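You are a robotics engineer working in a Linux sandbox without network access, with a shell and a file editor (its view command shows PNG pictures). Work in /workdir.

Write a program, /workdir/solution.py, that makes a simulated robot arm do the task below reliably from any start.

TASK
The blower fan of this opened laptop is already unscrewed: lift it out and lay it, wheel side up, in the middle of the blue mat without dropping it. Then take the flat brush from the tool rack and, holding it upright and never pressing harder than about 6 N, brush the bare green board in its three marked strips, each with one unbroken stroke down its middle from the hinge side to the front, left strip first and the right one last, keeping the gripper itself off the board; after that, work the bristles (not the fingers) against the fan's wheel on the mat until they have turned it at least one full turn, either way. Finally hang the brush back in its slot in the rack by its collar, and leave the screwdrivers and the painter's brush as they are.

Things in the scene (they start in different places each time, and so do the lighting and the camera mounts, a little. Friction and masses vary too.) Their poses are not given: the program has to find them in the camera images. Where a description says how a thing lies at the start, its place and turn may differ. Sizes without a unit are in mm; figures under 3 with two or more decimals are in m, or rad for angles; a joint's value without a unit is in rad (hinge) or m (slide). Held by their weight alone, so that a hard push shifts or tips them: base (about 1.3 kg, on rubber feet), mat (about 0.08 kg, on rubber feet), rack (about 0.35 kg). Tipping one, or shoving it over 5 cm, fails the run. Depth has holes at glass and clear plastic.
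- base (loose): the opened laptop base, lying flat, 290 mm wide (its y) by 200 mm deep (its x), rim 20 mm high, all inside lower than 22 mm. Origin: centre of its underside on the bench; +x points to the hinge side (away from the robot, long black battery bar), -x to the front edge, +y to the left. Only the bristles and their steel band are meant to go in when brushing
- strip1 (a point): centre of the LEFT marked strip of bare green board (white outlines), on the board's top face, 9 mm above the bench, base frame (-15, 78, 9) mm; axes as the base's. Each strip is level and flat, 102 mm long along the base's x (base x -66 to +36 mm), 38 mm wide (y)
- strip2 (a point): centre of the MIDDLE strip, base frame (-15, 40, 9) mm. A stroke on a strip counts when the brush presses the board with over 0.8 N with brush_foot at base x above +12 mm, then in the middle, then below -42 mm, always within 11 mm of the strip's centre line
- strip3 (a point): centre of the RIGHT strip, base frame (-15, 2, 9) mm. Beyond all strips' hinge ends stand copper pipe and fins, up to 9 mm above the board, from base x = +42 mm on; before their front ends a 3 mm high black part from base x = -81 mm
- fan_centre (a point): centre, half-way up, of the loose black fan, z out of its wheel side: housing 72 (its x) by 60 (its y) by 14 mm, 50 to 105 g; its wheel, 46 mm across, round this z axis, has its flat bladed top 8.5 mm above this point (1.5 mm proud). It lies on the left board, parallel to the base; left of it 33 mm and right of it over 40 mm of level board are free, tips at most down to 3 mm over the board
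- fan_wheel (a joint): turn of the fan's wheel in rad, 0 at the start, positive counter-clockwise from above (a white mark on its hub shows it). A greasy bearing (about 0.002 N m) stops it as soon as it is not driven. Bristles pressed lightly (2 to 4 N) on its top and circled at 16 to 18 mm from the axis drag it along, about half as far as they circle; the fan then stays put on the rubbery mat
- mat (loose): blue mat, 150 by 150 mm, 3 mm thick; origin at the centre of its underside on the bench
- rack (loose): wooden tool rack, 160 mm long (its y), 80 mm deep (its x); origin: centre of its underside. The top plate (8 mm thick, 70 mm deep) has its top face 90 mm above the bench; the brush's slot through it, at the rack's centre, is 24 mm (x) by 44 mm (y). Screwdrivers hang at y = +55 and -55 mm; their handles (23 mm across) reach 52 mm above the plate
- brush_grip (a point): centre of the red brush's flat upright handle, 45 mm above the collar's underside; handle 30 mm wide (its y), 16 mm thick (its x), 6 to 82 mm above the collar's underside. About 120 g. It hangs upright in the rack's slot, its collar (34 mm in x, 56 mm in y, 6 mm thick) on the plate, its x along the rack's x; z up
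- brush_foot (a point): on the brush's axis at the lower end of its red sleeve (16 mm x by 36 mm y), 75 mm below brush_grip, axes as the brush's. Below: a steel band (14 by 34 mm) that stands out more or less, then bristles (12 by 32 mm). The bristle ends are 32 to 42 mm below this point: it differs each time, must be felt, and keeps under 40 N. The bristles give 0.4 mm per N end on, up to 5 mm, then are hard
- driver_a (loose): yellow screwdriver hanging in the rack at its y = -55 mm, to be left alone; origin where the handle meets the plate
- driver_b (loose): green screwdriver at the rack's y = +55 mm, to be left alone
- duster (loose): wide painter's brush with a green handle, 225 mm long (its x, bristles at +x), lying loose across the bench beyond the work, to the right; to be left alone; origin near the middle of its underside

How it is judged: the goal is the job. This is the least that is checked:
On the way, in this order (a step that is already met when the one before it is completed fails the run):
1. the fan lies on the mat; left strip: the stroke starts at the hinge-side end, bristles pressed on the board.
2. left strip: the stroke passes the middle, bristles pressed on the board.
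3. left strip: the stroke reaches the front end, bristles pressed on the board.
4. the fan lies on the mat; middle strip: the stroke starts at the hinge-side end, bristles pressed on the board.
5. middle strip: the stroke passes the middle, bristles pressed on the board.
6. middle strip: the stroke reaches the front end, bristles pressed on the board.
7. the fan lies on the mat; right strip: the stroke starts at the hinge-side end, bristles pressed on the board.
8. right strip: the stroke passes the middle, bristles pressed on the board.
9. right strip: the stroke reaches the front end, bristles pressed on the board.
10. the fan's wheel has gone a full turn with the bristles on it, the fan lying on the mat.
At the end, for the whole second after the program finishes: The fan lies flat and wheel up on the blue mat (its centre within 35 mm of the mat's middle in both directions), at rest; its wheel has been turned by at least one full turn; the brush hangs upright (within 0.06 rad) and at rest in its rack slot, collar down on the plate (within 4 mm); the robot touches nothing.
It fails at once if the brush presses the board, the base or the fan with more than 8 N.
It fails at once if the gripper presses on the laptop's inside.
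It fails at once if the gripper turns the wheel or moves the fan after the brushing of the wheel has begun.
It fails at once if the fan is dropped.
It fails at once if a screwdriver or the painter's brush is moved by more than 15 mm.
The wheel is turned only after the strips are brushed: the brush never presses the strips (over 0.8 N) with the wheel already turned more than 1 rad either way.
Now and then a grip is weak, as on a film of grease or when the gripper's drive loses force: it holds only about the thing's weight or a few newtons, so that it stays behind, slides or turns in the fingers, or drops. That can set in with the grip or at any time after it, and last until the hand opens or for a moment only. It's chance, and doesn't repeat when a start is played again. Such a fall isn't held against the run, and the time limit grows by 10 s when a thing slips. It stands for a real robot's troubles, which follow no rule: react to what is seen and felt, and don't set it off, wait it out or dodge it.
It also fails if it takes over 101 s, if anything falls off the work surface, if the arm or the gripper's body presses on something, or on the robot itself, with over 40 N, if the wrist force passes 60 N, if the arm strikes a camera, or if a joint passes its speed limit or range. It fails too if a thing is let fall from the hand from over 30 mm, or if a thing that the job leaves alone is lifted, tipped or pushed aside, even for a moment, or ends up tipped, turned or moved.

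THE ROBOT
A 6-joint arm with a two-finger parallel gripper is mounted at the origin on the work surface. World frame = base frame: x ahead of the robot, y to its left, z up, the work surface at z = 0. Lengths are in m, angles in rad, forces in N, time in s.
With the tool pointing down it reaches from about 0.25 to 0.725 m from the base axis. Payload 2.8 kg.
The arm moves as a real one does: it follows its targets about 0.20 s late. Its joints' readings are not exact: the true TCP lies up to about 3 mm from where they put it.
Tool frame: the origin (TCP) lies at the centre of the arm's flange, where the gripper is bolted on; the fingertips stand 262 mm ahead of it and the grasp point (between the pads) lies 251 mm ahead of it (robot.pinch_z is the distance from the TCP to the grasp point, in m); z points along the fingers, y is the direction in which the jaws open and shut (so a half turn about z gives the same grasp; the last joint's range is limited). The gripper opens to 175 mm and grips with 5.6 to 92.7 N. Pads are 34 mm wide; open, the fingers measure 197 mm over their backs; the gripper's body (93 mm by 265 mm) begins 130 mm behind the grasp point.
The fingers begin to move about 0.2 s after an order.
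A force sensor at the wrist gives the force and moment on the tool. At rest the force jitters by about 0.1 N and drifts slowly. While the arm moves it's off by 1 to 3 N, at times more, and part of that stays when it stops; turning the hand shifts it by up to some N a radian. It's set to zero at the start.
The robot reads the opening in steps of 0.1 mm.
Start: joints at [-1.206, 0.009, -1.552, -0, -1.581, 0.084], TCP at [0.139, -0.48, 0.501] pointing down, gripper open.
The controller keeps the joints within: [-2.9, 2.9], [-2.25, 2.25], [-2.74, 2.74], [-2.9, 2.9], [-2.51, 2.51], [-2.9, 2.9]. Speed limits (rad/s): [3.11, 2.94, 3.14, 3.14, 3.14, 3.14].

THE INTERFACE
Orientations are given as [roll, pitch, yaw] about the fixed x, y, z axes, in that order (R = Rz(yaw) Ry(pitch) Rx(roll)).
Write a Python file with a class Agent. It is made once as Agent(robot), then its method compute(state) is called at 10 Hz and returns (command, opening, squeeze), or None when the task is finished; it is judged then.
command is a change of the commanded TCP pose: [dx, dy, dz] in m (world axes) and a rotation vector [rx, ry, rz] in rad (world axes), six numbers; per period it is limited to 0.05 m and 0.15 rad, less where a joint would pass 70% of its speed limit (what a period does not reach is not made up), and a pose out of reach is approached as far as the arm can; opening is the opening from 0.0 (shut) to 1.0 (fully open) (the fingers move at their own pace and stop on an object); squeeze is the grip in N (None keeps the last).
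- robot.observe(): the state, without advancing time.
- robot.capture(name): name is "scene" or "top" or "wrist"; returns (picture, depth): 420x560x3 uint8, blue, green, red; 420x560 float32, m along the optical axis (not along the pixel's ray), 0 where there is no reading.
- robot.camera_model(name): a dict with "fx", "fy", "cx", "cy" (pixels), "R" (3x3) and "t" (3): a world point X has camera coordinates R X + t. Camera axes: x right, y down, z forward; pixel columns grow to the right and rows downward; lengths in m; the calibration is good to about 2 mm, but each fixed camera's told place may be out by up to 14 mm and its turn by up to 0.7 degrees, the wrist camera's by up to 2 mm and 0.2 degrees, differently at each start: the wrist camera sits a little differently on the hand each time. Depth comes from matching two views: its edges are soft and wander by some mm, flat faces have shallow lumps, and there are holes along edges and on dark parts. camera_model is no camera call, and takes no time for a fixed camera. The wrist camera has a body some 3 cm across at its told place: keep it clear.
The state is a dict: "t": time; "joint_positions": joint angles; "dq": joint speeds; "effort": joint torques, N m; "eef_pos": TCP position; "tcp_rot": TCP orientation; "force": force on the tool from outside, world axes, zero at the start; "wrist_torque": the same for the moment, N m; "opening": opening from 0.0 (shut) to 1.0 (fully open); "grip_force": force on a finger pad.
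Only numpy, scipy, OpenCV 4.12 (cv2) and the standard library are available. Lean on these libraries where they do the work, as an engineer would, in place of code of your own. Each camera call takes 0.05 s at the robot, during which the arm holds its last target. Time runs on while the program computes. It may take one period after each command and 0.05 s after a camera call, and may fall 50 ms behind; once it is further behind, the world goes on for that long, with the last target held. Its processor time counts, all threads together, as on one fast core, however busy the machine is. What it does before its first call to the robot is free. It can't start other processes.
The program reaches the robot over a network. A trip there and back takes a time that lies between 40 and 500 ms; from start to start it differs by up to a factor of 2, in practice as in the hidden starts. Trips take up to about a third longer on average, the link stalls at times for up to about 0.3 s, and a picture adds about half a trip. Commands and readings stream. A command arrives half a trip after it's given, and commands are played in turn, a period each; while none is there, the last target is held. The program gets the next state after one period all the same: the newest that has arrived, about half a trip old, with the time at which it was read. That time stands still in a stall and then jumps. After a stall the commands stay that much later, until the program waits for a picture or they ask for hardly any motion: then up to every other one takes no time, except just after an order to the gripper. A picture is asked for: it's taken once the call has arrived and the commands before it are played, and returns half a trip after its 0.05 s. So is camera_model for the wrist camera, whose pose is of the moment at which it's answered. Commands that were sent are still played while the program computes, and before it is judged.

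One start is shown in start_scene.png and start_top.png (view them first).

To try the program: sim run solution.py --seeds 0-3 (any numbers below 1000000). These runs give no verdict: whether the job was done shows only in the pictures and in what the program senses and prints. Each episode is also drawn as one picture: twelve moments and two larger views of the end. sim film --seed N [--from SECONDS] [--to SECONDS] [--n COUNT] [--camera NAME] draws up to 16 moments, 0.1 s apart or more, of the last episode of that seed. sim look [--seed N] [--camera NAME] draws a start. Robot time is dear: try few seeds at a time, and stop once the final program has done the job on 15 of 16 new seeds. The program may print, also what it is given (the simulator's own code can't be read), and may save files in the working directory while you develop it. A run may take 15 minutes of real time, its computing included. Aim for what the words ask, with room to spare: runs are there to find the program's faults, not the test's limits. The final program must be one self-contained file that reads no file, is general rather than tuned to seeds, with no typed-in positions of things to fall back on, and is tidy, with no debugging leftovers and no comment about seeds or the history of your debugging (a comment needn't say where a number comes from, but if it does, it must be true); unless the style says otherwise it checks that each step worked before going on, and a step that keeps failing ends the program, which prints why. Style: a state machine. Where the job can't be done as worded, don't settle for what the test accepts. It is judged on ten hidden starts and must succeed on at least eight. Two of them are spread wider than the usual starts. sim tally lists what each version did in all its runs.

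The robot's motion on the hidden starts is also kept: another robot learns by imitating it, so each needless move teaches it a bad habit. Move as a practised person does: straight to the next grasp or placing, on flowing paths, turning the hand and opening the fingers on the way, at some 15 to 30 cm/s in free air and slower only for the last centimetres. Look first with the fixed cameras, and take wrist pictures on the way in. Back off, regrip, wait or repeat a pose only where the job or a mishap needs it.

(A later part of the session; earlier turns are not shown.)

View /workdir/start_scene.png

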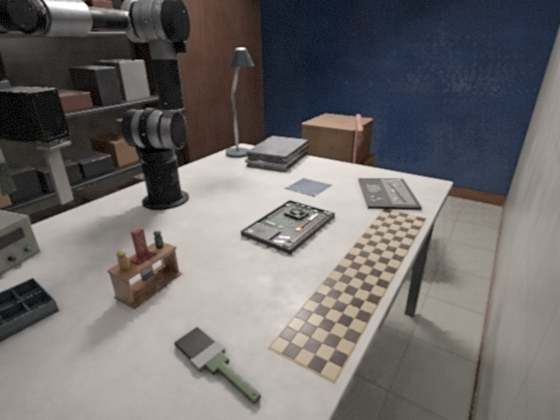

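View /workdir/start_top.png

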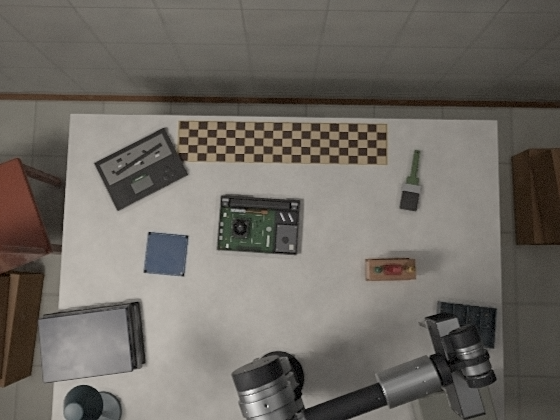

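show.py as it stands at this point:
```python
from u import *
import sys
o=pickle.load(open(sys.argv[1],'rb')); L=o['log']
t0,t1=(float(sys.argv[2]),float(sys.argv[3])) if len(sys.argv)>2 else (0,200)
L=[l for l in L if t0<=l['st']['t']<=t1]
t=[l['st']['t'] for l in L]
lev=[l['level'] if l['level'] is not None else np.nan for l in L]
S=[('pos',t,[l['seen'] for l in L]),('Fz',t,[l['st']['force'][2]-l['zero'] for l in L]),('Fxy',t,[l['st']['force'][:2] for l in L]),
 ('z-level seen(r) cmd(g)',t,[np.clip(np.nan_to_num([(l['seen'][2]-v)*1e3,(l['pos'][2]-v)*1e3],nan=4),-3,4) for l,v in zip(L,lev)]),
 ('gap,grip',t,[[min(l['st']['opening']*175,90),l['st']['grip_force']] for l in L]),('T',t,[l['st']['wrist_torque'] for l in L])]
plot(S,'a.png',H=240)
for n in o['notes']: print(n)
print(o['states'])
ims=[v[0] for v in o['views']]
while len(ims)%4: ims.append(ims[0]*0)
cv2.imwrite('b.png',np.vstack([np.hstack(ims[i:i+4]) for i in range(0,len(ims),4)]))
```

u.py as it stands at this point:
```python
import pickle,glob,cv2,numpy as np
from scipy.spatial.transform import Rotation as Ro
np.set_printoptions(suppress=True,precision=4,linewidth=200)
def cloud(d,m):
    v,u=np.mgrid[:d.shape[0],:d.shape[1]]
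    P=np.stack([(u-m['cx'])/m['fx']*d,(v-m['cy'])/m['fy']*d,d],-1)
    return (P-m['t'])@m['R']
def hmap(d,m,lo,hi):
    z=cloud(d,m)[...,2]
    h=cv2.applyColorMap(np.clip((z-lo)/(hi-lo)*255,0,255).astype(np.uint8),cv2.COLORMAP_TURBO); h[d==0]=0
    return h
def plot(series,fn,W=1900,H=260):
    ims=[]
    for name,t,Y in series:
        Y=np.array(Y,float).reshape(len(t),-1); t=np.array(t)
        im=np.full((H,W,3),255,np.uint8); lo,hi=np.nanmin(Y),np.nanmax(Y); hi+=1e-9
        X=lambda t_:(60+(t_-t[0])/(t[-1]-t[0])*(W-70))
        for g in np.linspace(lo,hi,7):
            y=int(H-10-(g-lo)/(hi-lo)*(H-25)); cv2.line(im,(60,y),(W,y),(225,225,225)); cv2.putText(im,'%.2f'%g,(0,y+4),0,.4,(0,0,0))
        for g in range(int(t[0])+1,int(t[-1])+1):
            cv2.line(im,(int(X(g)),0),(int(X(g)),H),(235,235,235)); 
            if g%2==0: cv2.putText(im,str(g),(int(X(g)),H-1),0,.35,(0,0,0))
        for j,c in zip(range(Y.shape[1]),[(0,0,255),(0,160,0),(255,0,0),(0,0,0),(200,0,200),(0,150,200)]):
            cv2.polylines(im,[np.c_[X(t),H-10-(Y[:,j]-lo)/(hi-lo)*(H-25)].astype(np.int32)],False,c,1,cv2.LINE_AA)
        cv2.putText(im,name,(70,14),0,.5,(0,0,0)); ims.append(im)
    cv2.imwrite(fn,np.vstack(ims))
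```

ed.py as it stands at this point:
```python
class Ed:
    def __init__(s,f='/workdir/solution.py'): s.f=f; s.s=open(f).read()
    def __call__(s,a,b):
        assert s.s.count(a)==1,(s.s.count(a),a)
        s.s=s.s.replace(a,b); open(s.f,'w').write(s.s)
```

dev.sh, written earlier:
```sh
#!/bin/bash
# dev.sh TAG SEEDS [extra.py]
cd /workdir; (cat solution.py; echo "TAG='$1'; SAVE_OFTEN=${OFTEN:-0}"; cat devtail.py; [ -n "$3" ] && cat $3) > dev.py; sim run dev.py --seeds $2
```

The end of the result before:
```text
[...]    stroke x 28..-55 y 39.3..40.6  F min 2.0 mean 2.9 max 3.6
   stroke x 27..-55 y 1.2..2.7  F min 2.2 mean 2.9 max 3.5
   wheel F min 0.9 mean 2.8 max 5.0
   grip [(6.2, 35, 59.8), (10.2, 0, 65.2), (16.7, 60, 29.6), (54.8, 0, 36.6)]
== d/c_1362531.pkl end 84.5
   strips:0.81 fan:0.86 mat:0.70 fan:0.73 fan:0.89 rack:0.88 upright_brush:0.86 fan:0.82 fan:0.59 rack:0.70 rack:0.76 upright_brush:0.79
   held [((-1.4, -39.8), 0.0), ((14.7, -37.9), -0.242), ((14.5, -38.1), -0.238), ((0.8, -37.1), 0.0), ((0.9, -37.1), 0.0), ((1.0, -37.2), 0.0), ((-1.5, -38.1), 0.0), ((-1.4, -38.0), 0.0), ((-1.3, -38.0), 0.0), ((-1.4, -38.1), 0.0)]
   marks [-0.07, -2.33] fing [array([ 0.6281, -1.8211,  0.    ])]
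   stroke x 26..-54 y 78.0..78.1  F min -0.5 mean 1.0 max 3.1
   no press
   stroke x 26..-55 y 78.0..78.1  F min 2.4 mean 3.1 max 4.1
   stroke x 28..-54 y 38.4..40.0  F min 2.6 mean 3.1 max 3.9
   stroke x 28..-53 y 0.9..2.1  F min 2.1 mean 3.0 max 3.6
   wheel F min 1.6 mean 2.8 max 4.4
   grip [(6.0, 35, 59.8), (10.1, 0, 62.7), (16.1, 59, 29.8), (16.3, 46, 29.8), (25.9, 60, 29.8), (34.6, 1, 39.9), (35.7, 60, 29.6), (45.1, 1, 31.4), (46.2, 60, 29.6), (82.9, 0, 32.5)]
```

```bash
cd /workdir; python3 show.py d/c_1285543.pkl 16 60 >/dev/null; cp a.png c.png;  python3 show.py d/c_1362531.pkl 15 54 >/dev/null
```

View /workdir/a.png

View /workdir/c.png

View /workdir/b.png

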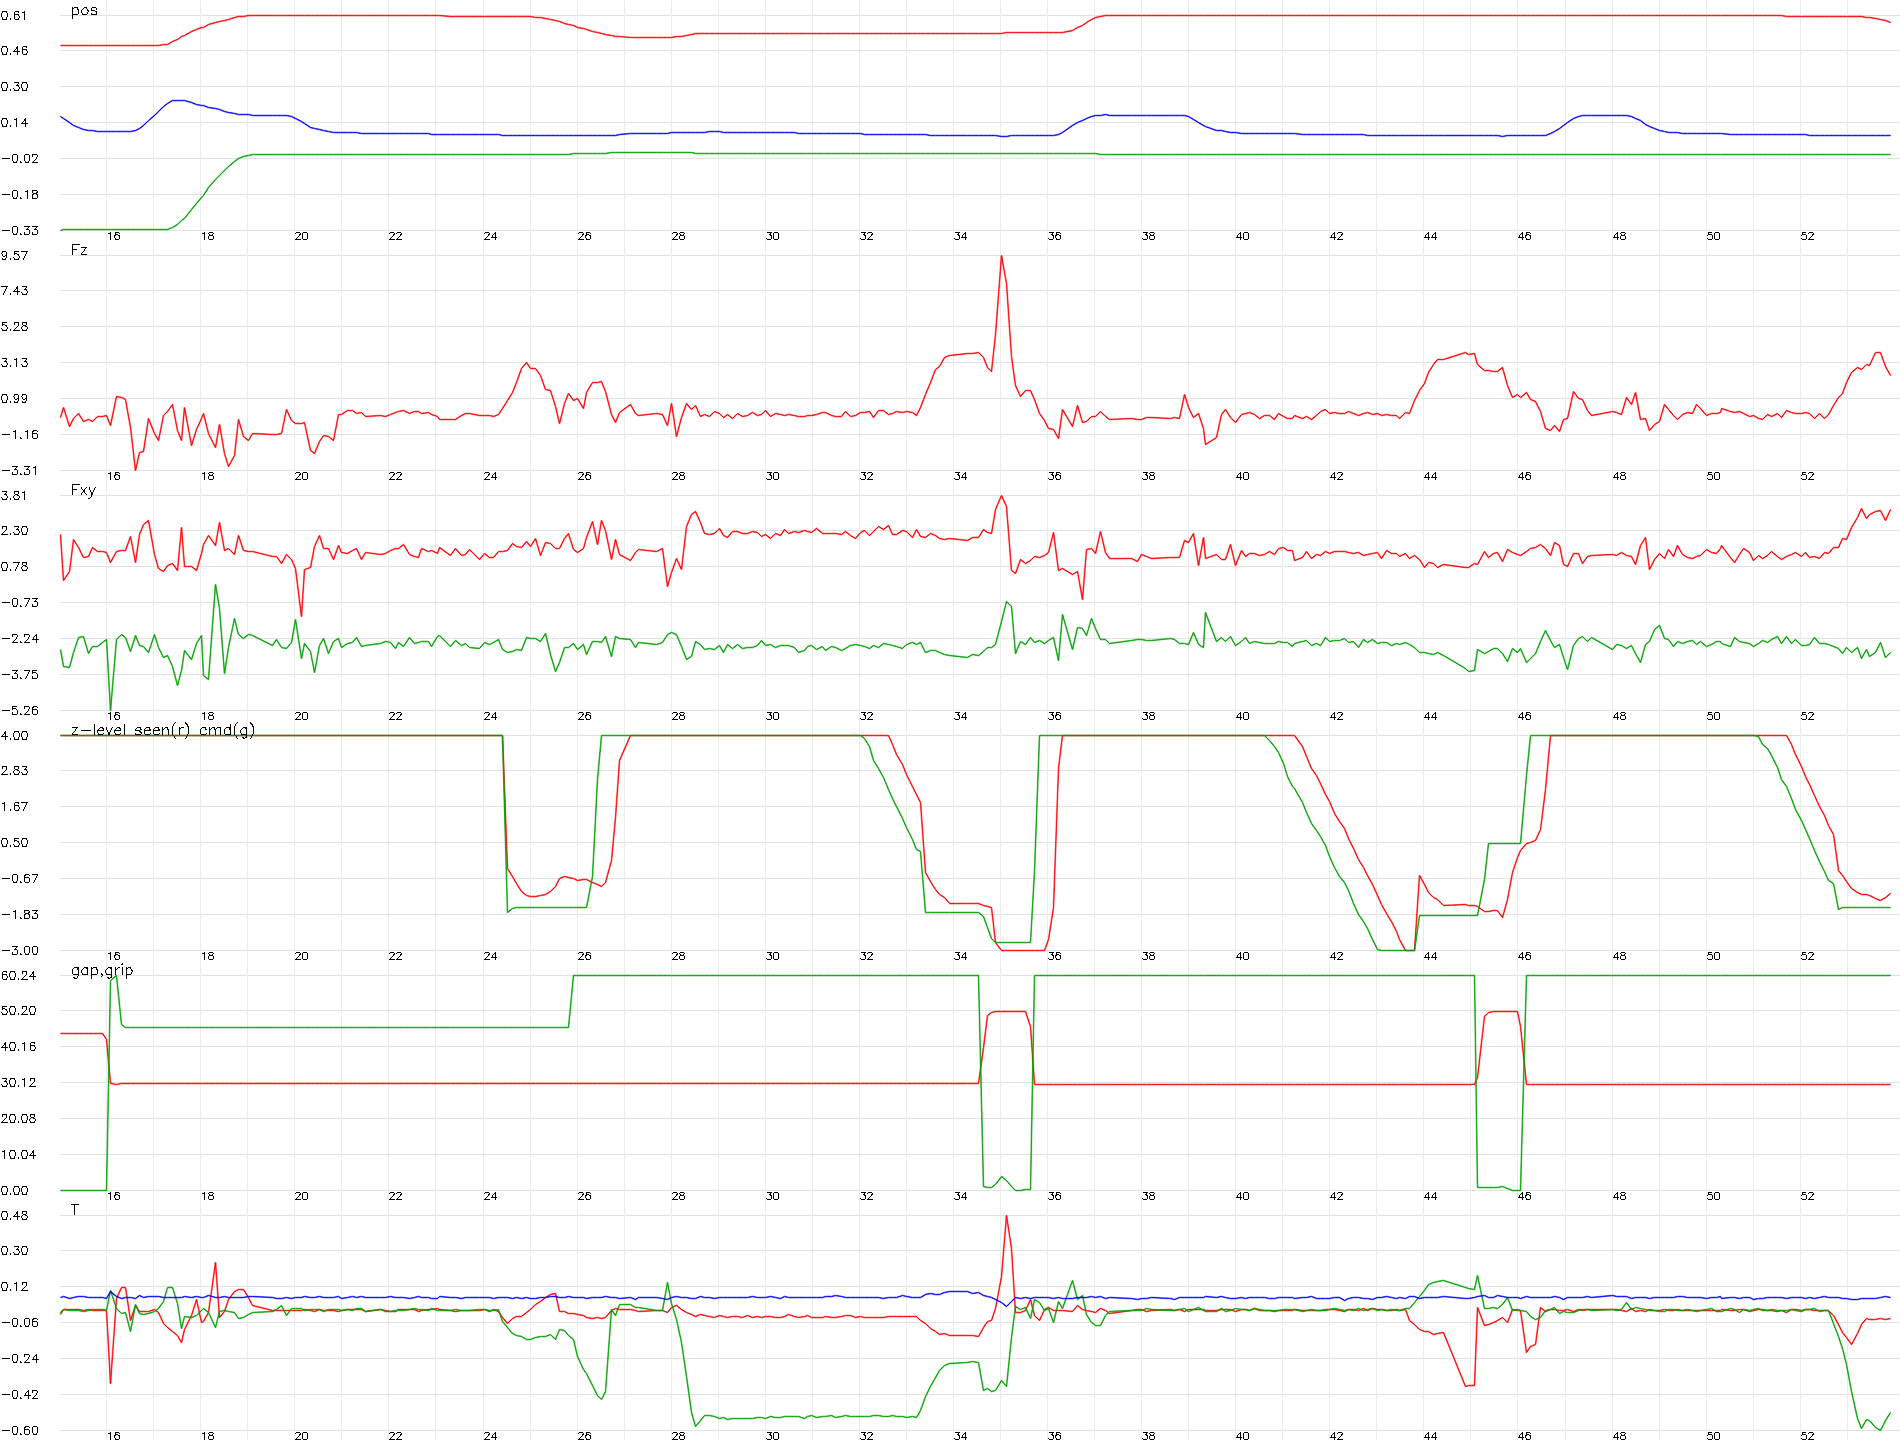

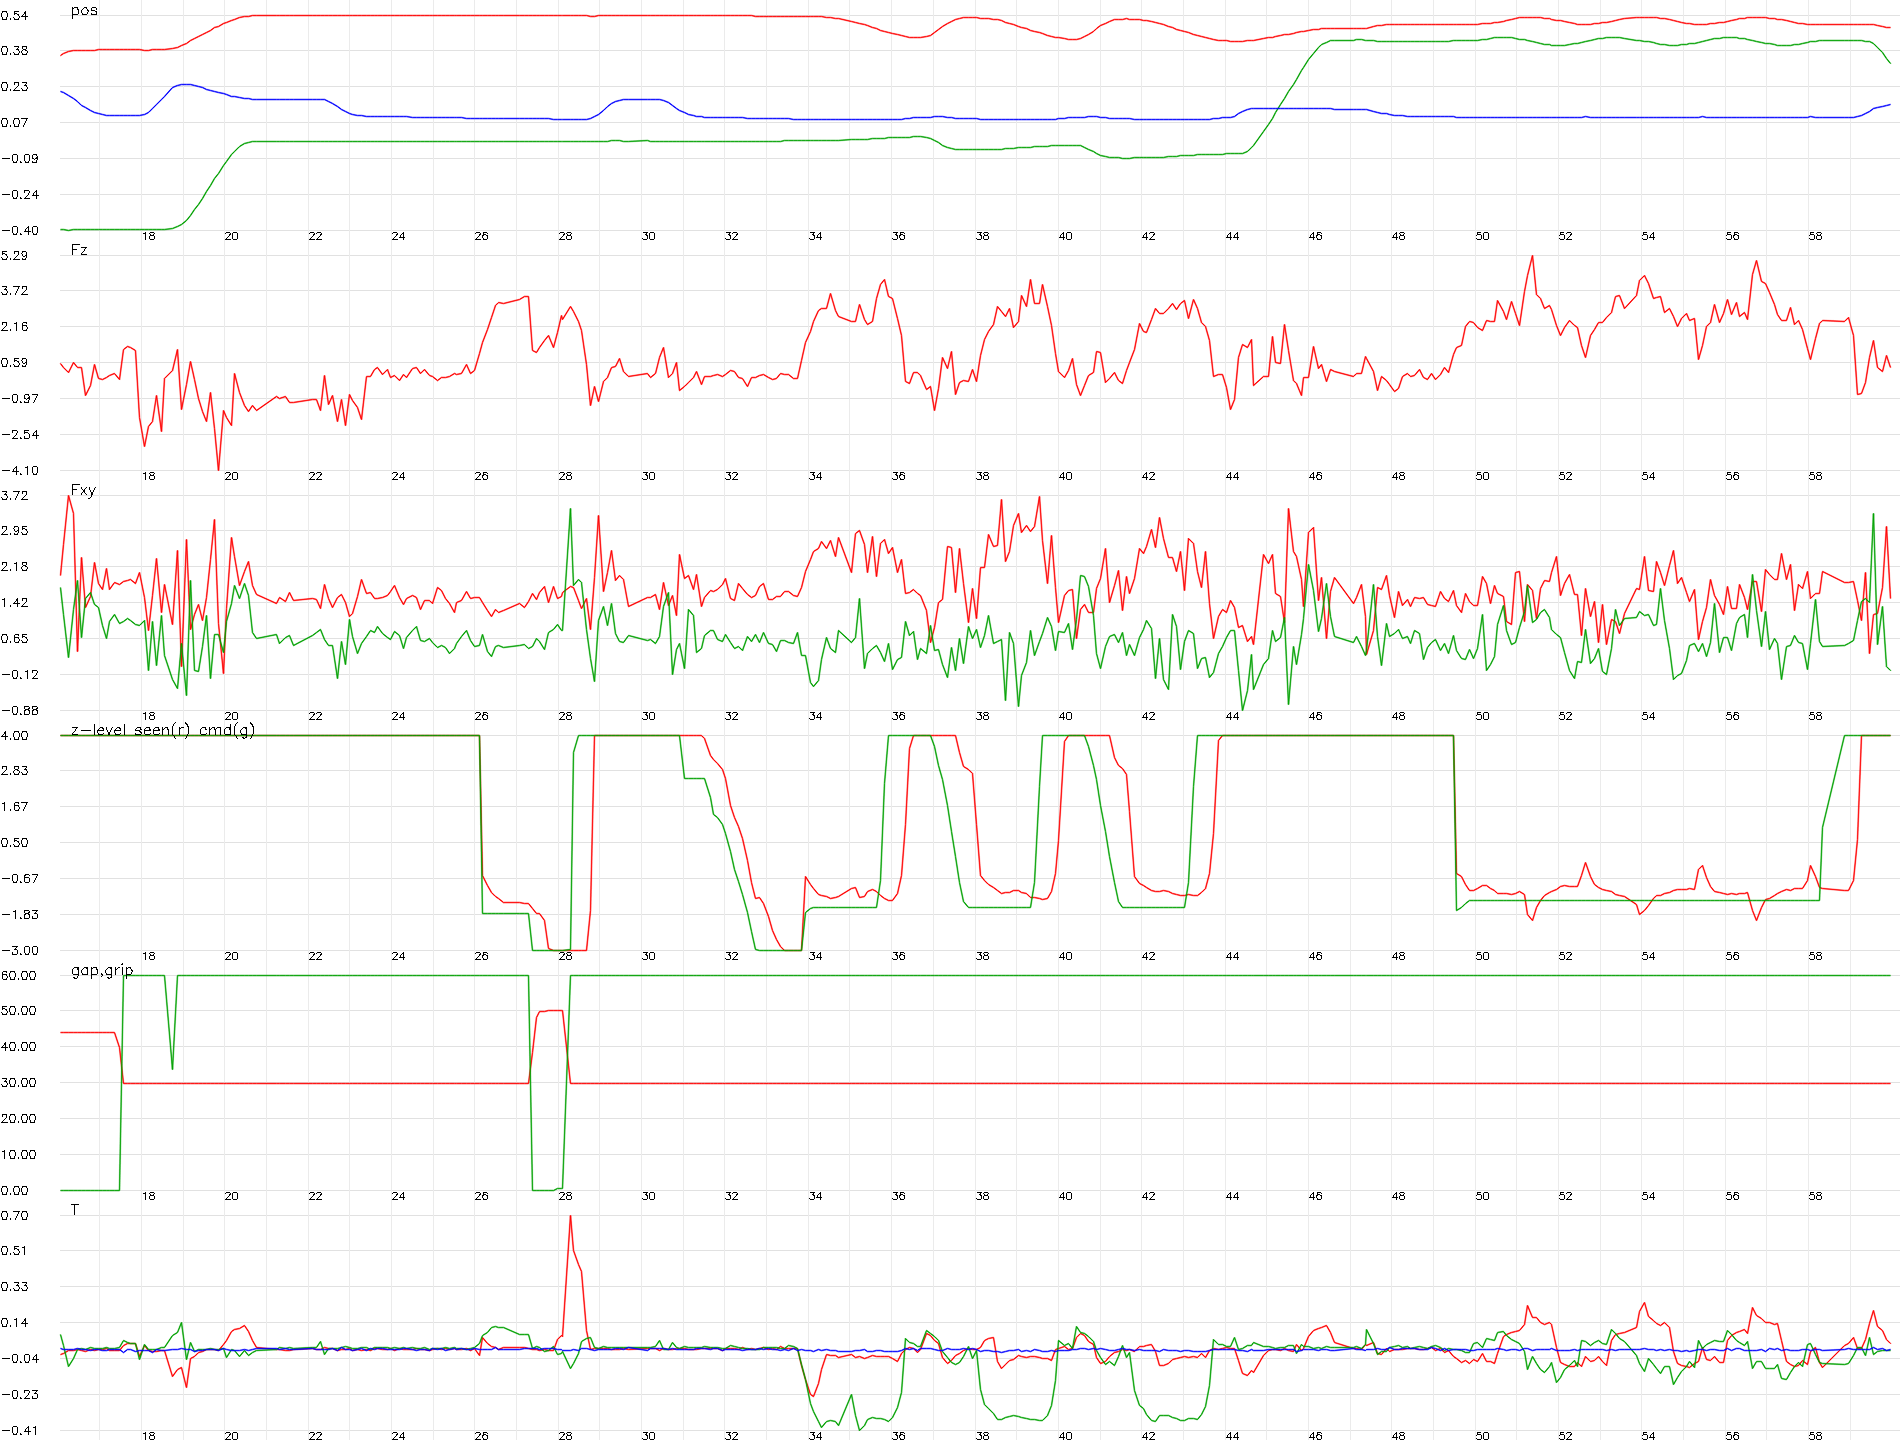

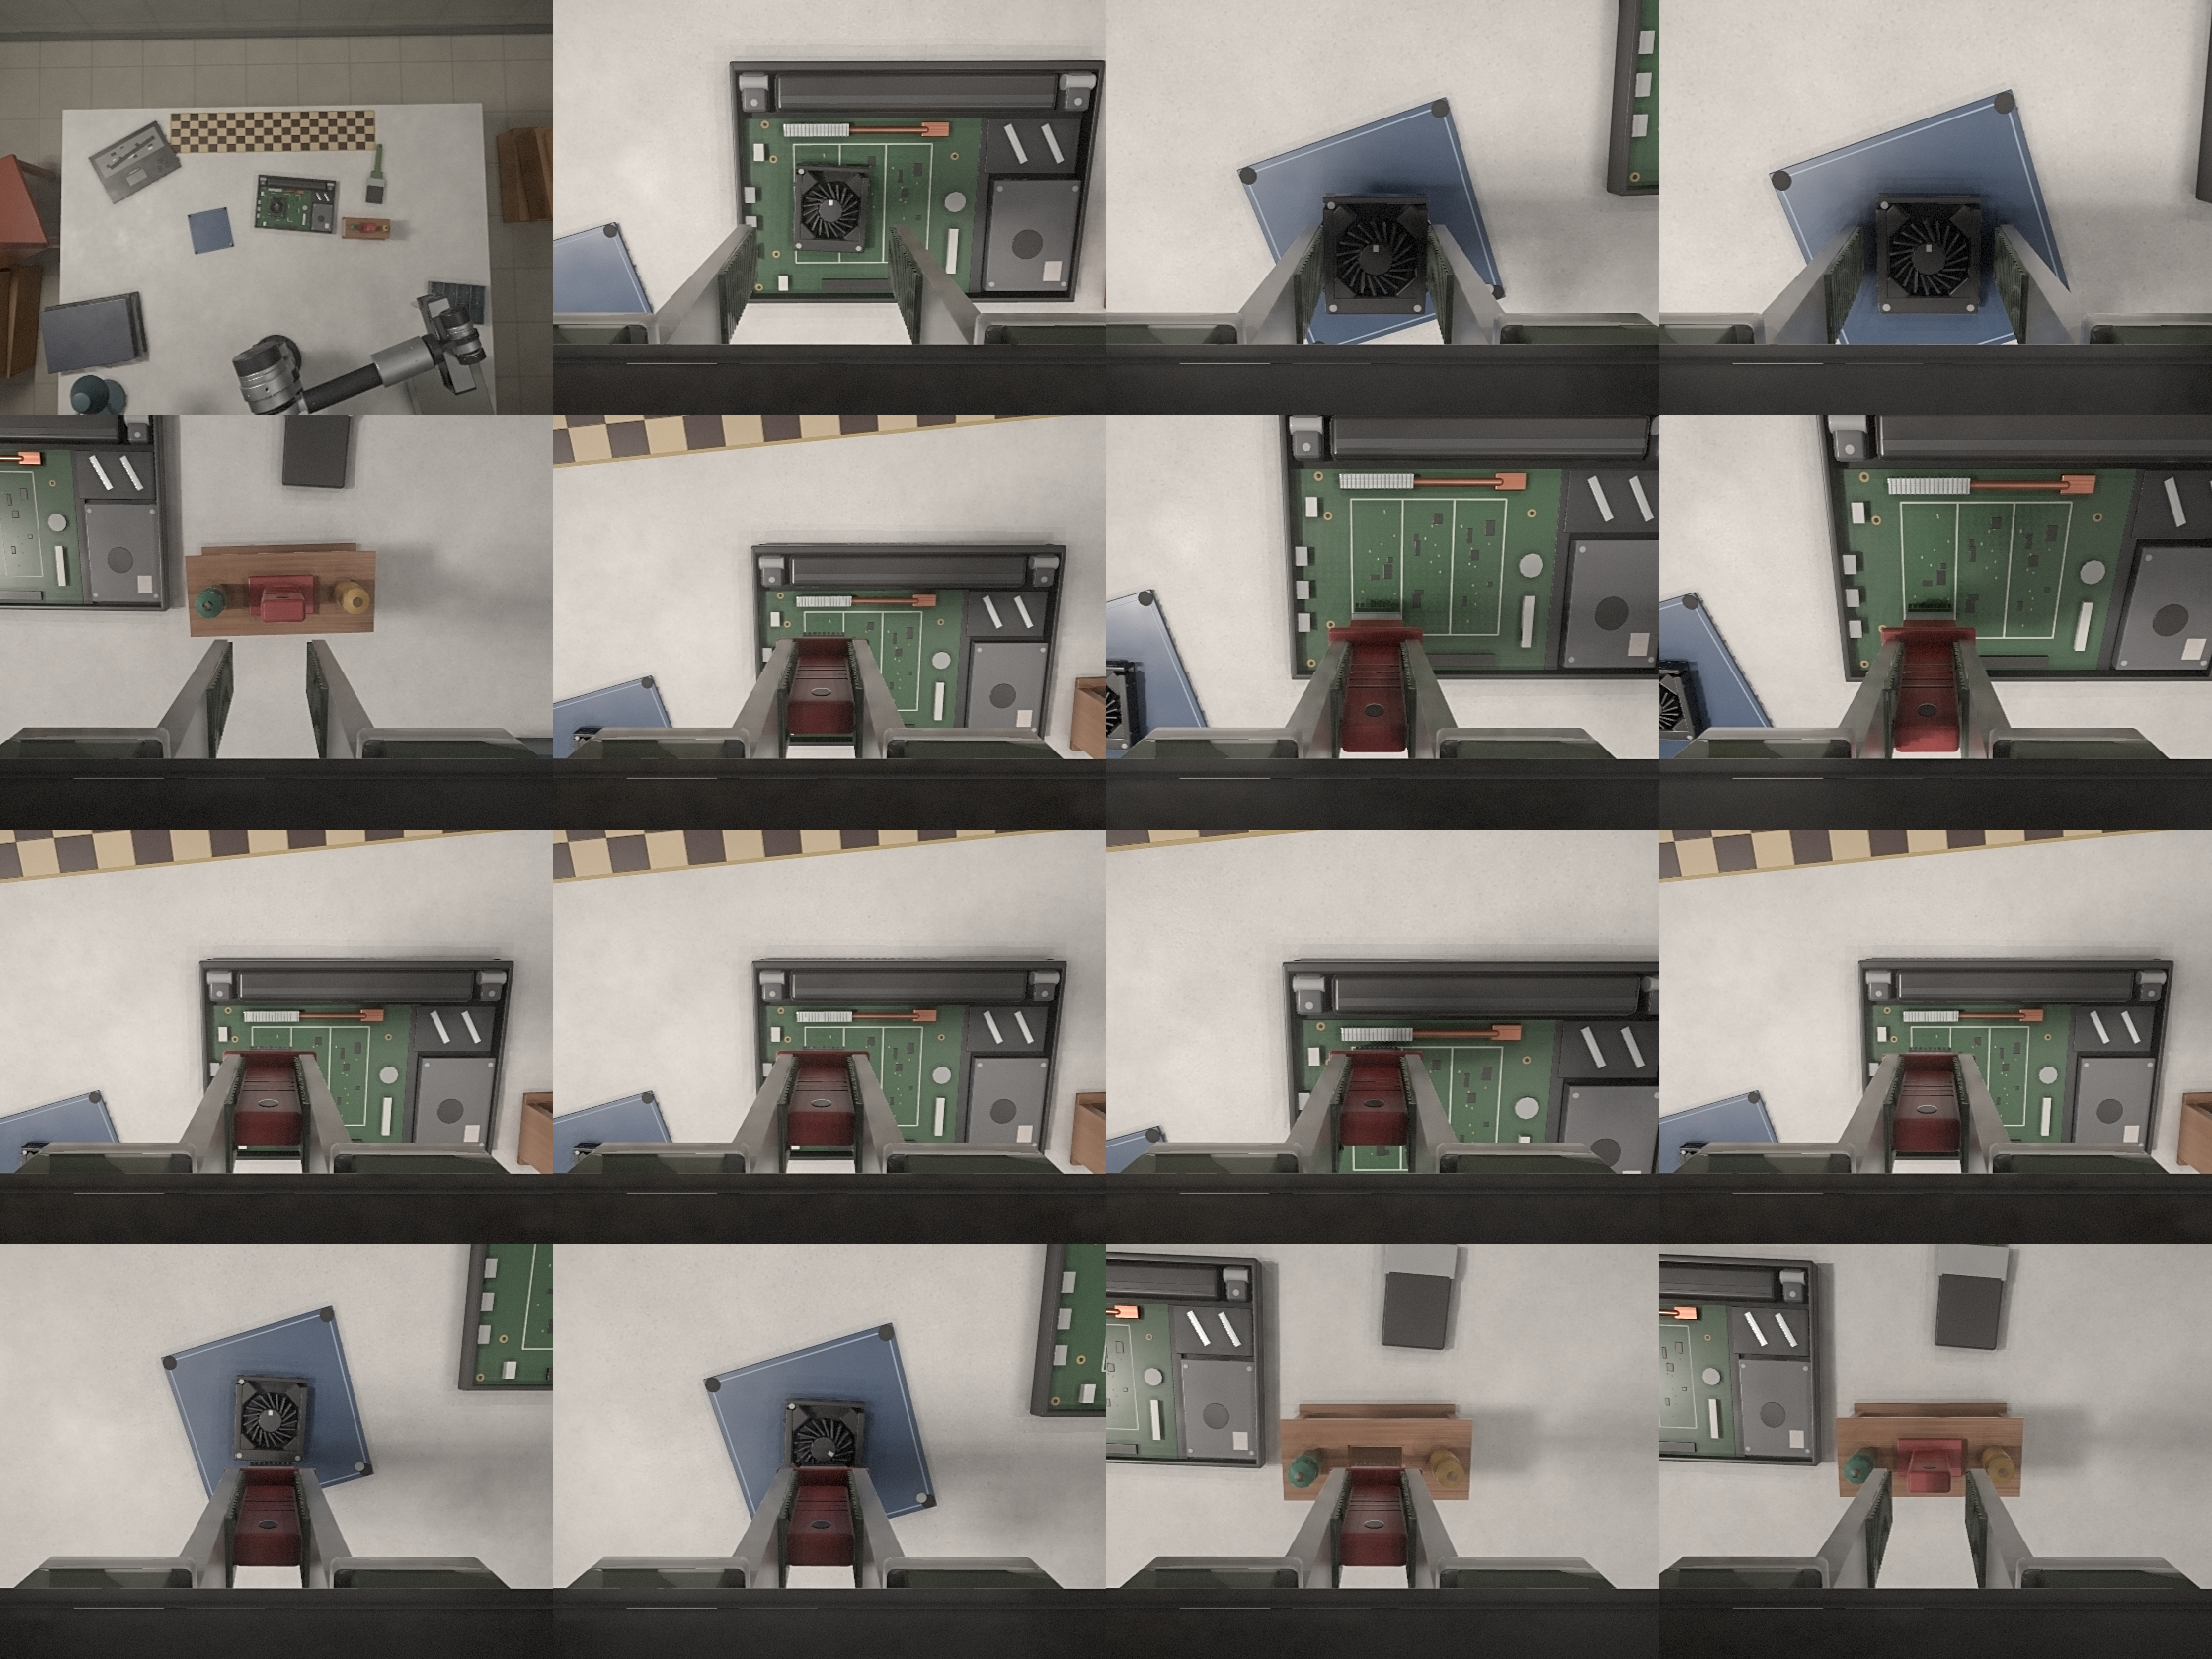

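```bash
cd /workdir; cat > t5.py <<'E'
from u import *
import sys
for f in sys.argv[1:]:
    o=pickle.load(open(f,'rb')); L=[l for l in o['log'] if l['name']=='turn_wheel']
    if len(L)<30: continue
    L=L[12:-3]
    P=np.array([l['seen'] for l in L]); c=(P.max(0)+P.min(0))/2; a=np.unwrap(np.arctan2(*(P-c)[:,1::-1].T)); s=np.sign(a[-1]-a[0])
    ph=np.degrees(s*(a-np.arctan2(c[1],c[0])))%360; z=np.array([(l['level']-l['seen'][2])*2500 for l in L])
    print('%.2f'%np.hypot(*c[:2]),' '.join('%.1f'%z[abs((ph-b+180)%360-180)<10].mean() for b in range(-60,300,15)))
print('     '+' '.join('%3d'%b for b in range(-60,300,15)))
E
python3 t5.py d/c_*
```

```text
0.64 2.9 3.0 3.0 3.1 3.0 3.1 4.4 4.7 3.7 3.0 2.7 2.5 2.5 2.4 2.4 2.5 2.6 2.3 1.4 1.1 1.9 2.3 2.5 2.7
0.55 3.0 3.0 3.0 3.0 3.0 3.0 3.6 3.9 3.4 2.9 2.7 2.6 2.6 2.6 2.8 2.7 2.7 2.6 2.0 1.9 2.3 2.7 2.9 3.0
0.67 2.9 3.0 3.0 3.0 2.8 3.5 4.4 4.5 3.7 3.2 3.0 2.9 2.7 2.5 2.5 2.5 2.5 2.1 1.4 0.5 1.9 2.4 2.6 2.8
0.63 2.9 2.9 2.9 2.9 2.9 3.2 4.2 4.9 3.5 3.2 2.9 2.7 2.6 2.6 2.6 2.6 2.6 2.5 1.4 1.0 1.7 2.4 2.6 2.7
0.67 2.9 2.9 2.9 2.9 2.9 3.5 4.4 4.6 3.8 3.1 2.9 2.7 2.6 2.7 2.7 2.6 2.7 2.4 1.2 0.8 1.6 2.3 2.6 2.7
0.54 2.8 2.9 3.0 3.0 3.1 3.2 3.7 4.0 3.3 2.9 2.7 2.5 2.5 2.7 2.6 2.7 2.7 2.7 1.8 1.9 2.4 2.7 2.8 2.9
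     -60 -45 -30 -15   0  15  30  45  60  75  90 105 120 135 150 165 180 195 210 225 240 255 270 285
```

```bash
cd /workdir; python3 - <<'E'
from ed import Ed
R=Ed()
R('''        return self.held_width is not None and self.grip_force < 0.6 * self.squeeze
''','''        settled = self.held_width is not None and self.time > self.gripped_at + 0.15
        return settled and self.grip_force < 0.9 * self.squeeze
''')
R("self.held_width = self.on_loss = None","self.held_width = self.on_loss = self.gripped_at = None")
R("self.held_width, self.on_loss = width, on_loss","self.held_width, self.on_loss, self.gripped_at = width, on_loss, self.time")
R('''        slipped = abs(seat.foot[2] - before.foot[2]) > 2 * MM or abs(seat.tilt - before.tilt) > 0.04
        if slipped:
            self.bristles = BRISTLE_RANGE
        return view, slipped or arm.grip_is_weak()
''','''        if abs(seat.foot[2] - before.foot[2]) > 1.2 * MM:
            self.bristles = BRISTLE_RANGE
        square = np.linalg.norm(seat.foot - GOOD_SEAT.foot) < 15 * MM and abs(seat.tilt) < 0.08
        return view, square and not arm.grip_is_weak()
''')
R("returns the picture and whether it has slipped.","returns the picture and whether it is firm.")
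R('''        _, slipped = yield from self.see_brush_held()
        if slipped:''','''        _, firm = yield from self.see_brush_held()
        if not firm:''')
R('''        view, slipped = yield from self.see_brush_held()
        if slipped:''','''        view, firm = yield from self.see_brush_held()
        if not firm:''')
R('''        view, slipped = yield from self.see_brush_held()
        before, seen = self.turned, self.read_wheel(view)
        if slipped:''','''        view, firm = yield from self.see_brush_held()
        before, seen = self.turned, self.read_wheel(view)
        if not firm and self.turned < WHEEL_TURNS:''')
R('''        yield from arm.release(BRUSH_JAWS + 6 * MM)
        yield from arm.glide([Leg(foot - GOOD_SEAT.foot, 0.08)], about_z(yaw))
''','''        yield from arm.release(COLLAR_SIZE[1] + 8 * MM)
        yield from arm.glide([Leg(foot - GOOD_SEAT.foot + 4 * MM * UP, 0.08)], about_z(yaw))
''')
R('''            yield from arm.glide([Leg(arm.pos + MM * UP)], about_z(nearest(yaw + np.pi / 2, bearing(foot), np.pi)))
''','''            yield from arm.glide([Leg(arm.pos + MM * UP)], about_z(nearest(yaw + np.pi / 2, bearing(foot), np.pi)))
        yield from arm.wait(0.2)
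''')
R('''        legs = [Leg(at_height(self.hand_for(self.on_circle(angle), self.strips.yaw), -WHEEL_FORCE * BRISTLE_GIVE),
                    CIRCLE_SPEED, 3 * MM) for angle in np.linspace(0, 2 * np.pi * circles, 18 * circles + 1)[1:]]
''','''        legs = []
        for angle in np.linspace(0, 2 * np.pi * circles, 18 * circles + 1)[1:]:
            point = self.on_circle(angle)
            past_outermost = self.sense * (bearing(point - self.fan.pos) - bearing(self.fan.pos))
            height = -WHEEL_FORCE * BRISTLE_GIVE + REVERSAL_DIP * np.cos(past_outermost - REVERSAL_LAG) ** 9
            legs.append(Leg(at_height(self.hand_for(point, self.strips.yaw), height), CIRCLE_SPEED, 3 * MM))
''')
R('''WHEEL_TURNS = 1.08
''','''WHEEL_TURNS = 1.08
# Joint friction makes the hand dip just past the circle's outermost point and rise past its innermost.
REVERSAL_DIP, REVERSAL_LAG = 0.5 * MM, 0.5
''')
E
cat > inj.py <<'E'

_A2=Agent
class Agent(_A2):
    """drops the load once: INJ = list of (state, seconds after entering) chosen by layout"""
    def compute(s,st):
        c=super().compute(st)
        if not hasattr(s,'plan') and s.strips: 
            s.plan=INJ[int(abs(s.rack.pos[0])*1e5)%len(INJ)]; s.left=None; print('inject',s.plan)
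        if c is not None and s.left is None and s.last==s.plan[0] and st['t']-s.states[-1][0]>=s.plan[1]: s.left=3
        if c is not None and s.left:
            s.left-=1; return c[0],((s.arm.held_width or .03)+.004)/.175,c[2]
        return c
E
(echo "INJ=[('feel_board',1.5),('feel_board',2.0),('feel_board',2.6)]"; cat inj.py) > i1.py; OFTEN=1 ./dev.sh e 14-16 i1.py;  python3 summ.py d/e_*; python3 t5.py d/e_*
```

```text
seed 14: ran (78.14 s, 0.6 s of it while the program computed)
  peaks (forces smoothed over 0.04 s; joint_speed as a share of its limit): {'wrist_N': 3.04, 'joint_speed': 0.51}
  printed:
    inject ('feel_board', 2.0)
    LOG /workdir/d/e_1452890.pkl
    19.3 s: in feel_board: the load has left the fingers; going to recover_brush
    76.7 s: done; the wheel has made 1.50 turns
    0.1:find_laptop 3.9:grasp_fan 6.1:lay_fan 10.1:find_brush 13.9:grasp_brush 16.4:feel_board 19.3:recover_brush 20.9:pick_up_brush 30.8:regrip_brush 37.7:feel_board 44.7:stroke 54.4:feel_wheel 59.7:turn_wheel 68.5:hang_brush 76.5:end
seed 15: ran (90.22 s, 0.62 s of it while the program computed)
  peaks (forces smoothed over 0.04 s; joint_speed as a share of its limit): {'wrist_N': 3.04, 'joint_speed': 0.31}
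  printed:
    inject ('feel_board', 2.0)
    LOG /workdir/d/e_1453059.pkl
    18.4 s: in feel_board: the load has left the fingers; going to recover_brush
    43.3 s: in feel_board: the brush is not held firmly; going to regrip_brush
    88.8 s: done; the wheel has made 1.23 turns
    0.1:find_laptop 3.6:grasp_fan 5.8:lay_fan 9.8:find_brush 13.5:grasp_brush 15.7:feel_board 18.4:recover_brush 20.1:pick_up_brush 29.9:regrip_brush 41.5:feel_board 43.0:regrip_brush 51.0:feel_board 57.1:stroke 66.8:feel_wheel 72.1:turn_wheel 80.9:hang_brush 88.6:end
seed 16: ran (81.88 s, 0.55 s of it while the program computed)
  peaks (forces smoothed over 0.04 s; joint_speed as a share of its limit): {'wrist_N': 4.89, 'joint_speed': 0.43}
  printed:
    inject ('feel_board', 2.0)
    LOG /workdir/d/e_1452975.pkl
    19.0 s: in feel_board: the load has left the fingers; going to recover_brush
    80.5 s: done; the wheel has made 1.54 turns
    0.1:find_laptop 3.9:grasp_fan 6.2:lay_fan 10.1:find_brush 13.9:grasp_brush 16.2:feel_board 19.0:recover_brush 20.6:pick_up_brush 30.3:regrip_brush 39.4:feel_board 48.7:stroke 58.4:feel_wheel 63.5:turn_wheel 72.3:hang_brush 80.2:end
seed 14 drawn, picture: /workdir/pics/film_22_14.png
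seed 15 drawn, picture: /workdir/pics/film_22_15.png
seed 16 drawn, picture: /workdir/pics/film_22_16.png
3 run
== d/e_1452890.pkl end 76.5
   strips:0.83 fan:0.89 mat:0.69 fan:0.74 fan:0.89 rack:0.85 upright_brush:0.82 fan:0.79 fan:0.58 rack:0.70 rack:0.75 upright_brush:0.79
   held [((45.9, 9.5), -1.948), ((70.6, -37.7), -1.042), ((70.6, -37.6), -1.042), ((-0.2, -43.6), 0.0), ((-0.2, -43.6), 0.0), ((-0.2, -43.6), 0.0), ((-0.4, -43.6), 0.0)]
   marks [0.14, -3.0] fing [array([-0.1387, -1.1119,  0.    ])]
   stroke x -15..-15 y 42.3..42.4  F min 1.3 mean 1.4 max 1.5
   stroke x 30..-54 y 77.9..78.2  F min 2.4 mean 3.0 max 3.7
   stroke x 27..-58 y 38.7..40.2  F min 2.3 mean 2.9 max 3.9
   stroke x 26..-54 y 1.0..2.2  F min 2.0 mean 2.9 max 3.7
   wheel F min 1.4 mean 2.8 max 4.1
   grip [(6.1, 35, 59.8), (10.1, 0, 65.2), (16.4, 60, 29.6), (18.9, 0, 30.6), (25.4, 60, 30.6), (35.1, 0, 42.5), (37.7, 60, 30.5), (74.8, 0, 33.4)]
== d/e_1452975.pkl end 80.2
   strips:0.91 fan:0.87 mat:0.70 fan:0.76 fan:0.90 rack:0.89 upright_brush:0.82 fan:0.82 fan:0.61 rack:0.70 rack:0.74 upright_brush:0.78
   held [((47.4, -9.8), -1.536), ((79.4, -47.9), -1.043), ((79.4, -47.8), -1.044), ((-2.1, -43.0), 0.0), ((-1.9, -42.9), 0.0), ((-1.7, -42.9), 0.0), ((-2.1, -43.0), 0.0)]
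   marks [-0.03, 2.84] fing [array([-0.454 , -0.5738,  0.    ])]
   stroke x -15..-11 y 40.8..44.7  F min 0.7 mean 1.7 max 2.7
   stroke x 33..-53 y 77.0..78.9  F min 2.4 mean 3.0 max 3.4
   stroke x 29..-57 y 39.1..40.7  F min 2.4 mean 2.9 max 3.4
   stroke x 28..-58 y 1.1..2.6  F min 2.5 mean 2.8 max 3.4
   wheel F min 1.3 mean 2.7 max 5.1
   grip [(6.2, 35, 59.8), (10.1, 0, 71.2), (16.2, 60, 29.6), (18.7, 0, 33.0), (23.3, 60, 29.5), (36.8, 0, 41.6), (39.4, 60, 29.6), (78.7, 0, 37.8)]
== d/e_1453059.pkl end 88.6
   strips:0.86 fan:0.87 mat:0.69 fan:0.74 fan:0.90 rack:0.86 upright_brush:0.82 fan:0.79 fan:0.58 rack:0.71 rack:0.76 upright_brush:0.79
   held [((-49.3, -5.0), 1.805), ((-70.0, -36.0), 1.049), ((-69.8, -36.1), 1.048), ((-1.2, -43.6), 0.0), ((-1.4, -43.5), 0.0), ((-1.2, -43.6), 0.0), ((0.4, -42.4), 0.0), ((0.3, -42.4), 0.0), ((0.5, -42.3), 0.0), ((0.2, -42.4), 0.0)]
   marks [-0.18, -1.65] fing [array([0.687 , 1.0342, 0.    ])]
   stroke x -15..-15 y 41.4..41.5  F min 2.2 mean 2.4 max 2.5
   stroke x 25..-59 y 78.0..78.2  F min 2.1 mean 3.0 max 4.0
   stroke x 26..-55 y 38.8..40.0  F min 2.6 mean 3.1 max 3.7
   stroke x 26..-54 y 0.8..2.2  F min 2.2 mean 2.9 max 3.3
   wheel F min 1.4 mean 2.8 max 4.3
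   grip [(5.8, 35, 59.8), (6.0, 20, 59.9), (9.8, 0, 66.9), (15.7, 60, 29.6), (18.1, 0, 33.0), (24.7, 60, 15.9), (36.5, 0, 51.4), (41.5, 60, 29.8), (41.7, 25, 29.9), (49.9, 0, 45.5), (51.0, 60, 29.6), (87.1, 0, 39.6)]
0.64 2.8 2.8 2.7 2.5 2.4 2.6 3.5 3.7 3.3 3.0 2.8 2.6 2.6 2.6 2.7 2.8 3.0 2.9 1.8 1.8 2.2 2.7 2.7 2.8
0.68 2.9 2.9 2.9 2.9 2.6 3.0 4.1 4.2 3.5 2.8 2.6 2.4 2.4 2.5 2.6 2.8 3.1 2.9 1.7 1.6 2.2 2.6 2.7 2.8
0.46 3.1 3.0 2.9 2.7 2.3 2.3 2.3 2.7 2.6 2.5 2.5 2.2 2.5 2.5 2.7 2.9 3.0 3.1 3.1 2.9 2.9 2.9 3.0 3.0
     -60 -45 -30 -15   0  15  30  45  60  75  90 105 120 135 150 165 180 195 210 225 240 255 270 285
```

View /workdir/pics/film_22_15.png

```bash
cd /workdir; sim film --seed 14 --from 18 --to 40 --n 16; python3 show.py d/e_1452890.pkl 18 48 | tail -22
```

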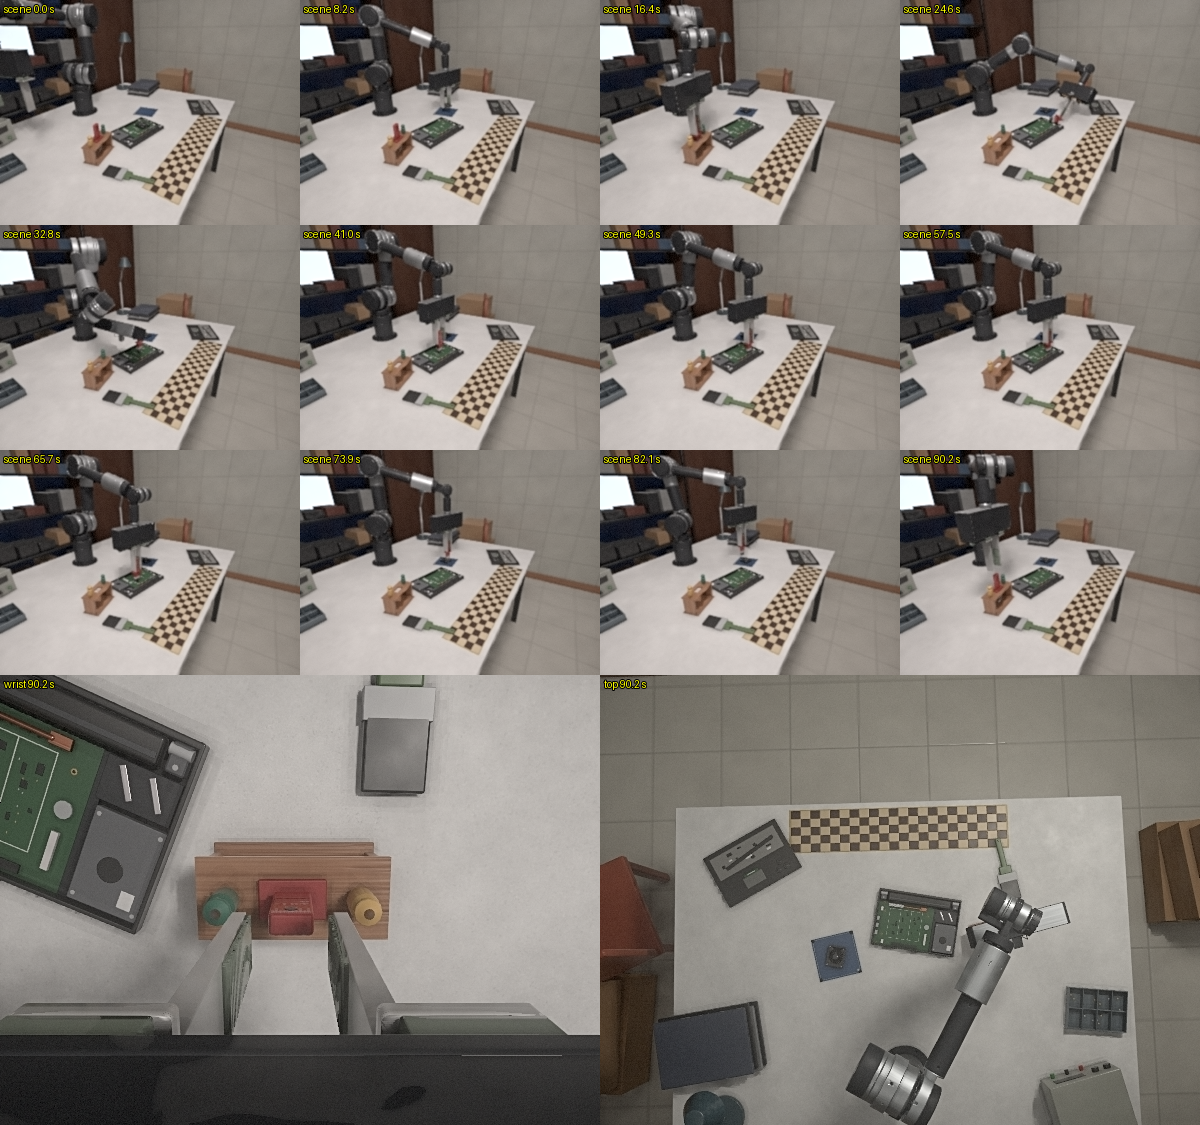

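```text
picture: /workdir/pics/part_0_14.png
('locate_loose_fan', (array([0.0009, 0.    , 0.0081]), Rotation.from_matrix(array([[ 1.    ,  0.0057,  0.    ],
                            [-0.0057,  1.    , -0.    ],
                            [-0.    ,  0.    ,  1.    ]]))))
('locate_fan', (array([0.5213, 0.3705, 0.0182]), 0.16257890335726552, 0.8939005732536316))
('locate_rack', (array([ 0.5742, -0.2529,  0.091 ]), 0.004254042729734503, 0.8464227318763733))
('locate_upright_brush', (array([ 0.5746, -0.2537,  0.0608]), 0.004254042729734503, 0.8189491033554077))
('fit_brush', (array([0.0459, 0.    , 0.0095]), -1.94813804275338, 1))
('locate_lying_brush', ((array([0.5814, 0.2197, 0.0428]), np.float64(-1.1352308453720026), 1.0), (array([0.0459, 0.    , 0.0095]), -1.94813804275338, 1)))
('fit_brush', (array([ 0.0706,  0.    , -0.0377]), -1.041646932210839, 1))
('fit_brush', (array([ 0.0706,  0.    , -0.0376]), -1.041595518274897, 1))
('fit_brush', (array([-0.0002,  0.    , -0.0436]), 0.0, 1))
('fit_brush', (array([-0.0002,  0.    , -0.0436]), 0.0, 1))
('locate_fan', (array([0.5203, 0.3711, 0.0178]), 0.16486157951387576, 0.7932024598121643))
('locate_mark', 0.13502249341548522)
('fit_brush', (array([-0.0002,  0.    , -0.0436]), 0.0, 1))
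('locate_fan', (array([0.5204, 0.3709, 0.0179]), 0.15718229976925063, 0.5804681181907654))
('locate_mark', -2.9971510752151493)
('fit_brush', (array([-0.0004,  0.    , -0.0436]), 0.0, 1))
('locate_rack', (array([ 0.574 , -0.2527,  0.0908]), 0.0074285539984694626, 0.6999553442001343))
('locate_rack', (array([ 0.5741, -0.2526,  0.0913]), 0.009102433584629645, 0.7548811435699463))
('locate_upright_brush', (array([ 0.5757, -0.2527,  0.061 ]), 0.009102433584629645, 0.7917367815971375))
[(0.1, 'find_laptop'), (3.9, 'grasp_fan'), (6.1, 'lay_fan'), (10.1, 'find_brush'), (13.9, 'grasp_brush'), (16.4, 'feel_board'), (19.3, 'recover_brush'), (20.9, 'pick_up_brush'), (30.8, 'regrip_brush'), (37.7, 'feel_board'), (44.7, 'stroke'), (54.4, 'feel_wheel'), (59.7, 'turn_wheel'), (68.5, 'hang_brush'), (76.5, 'end')]
```

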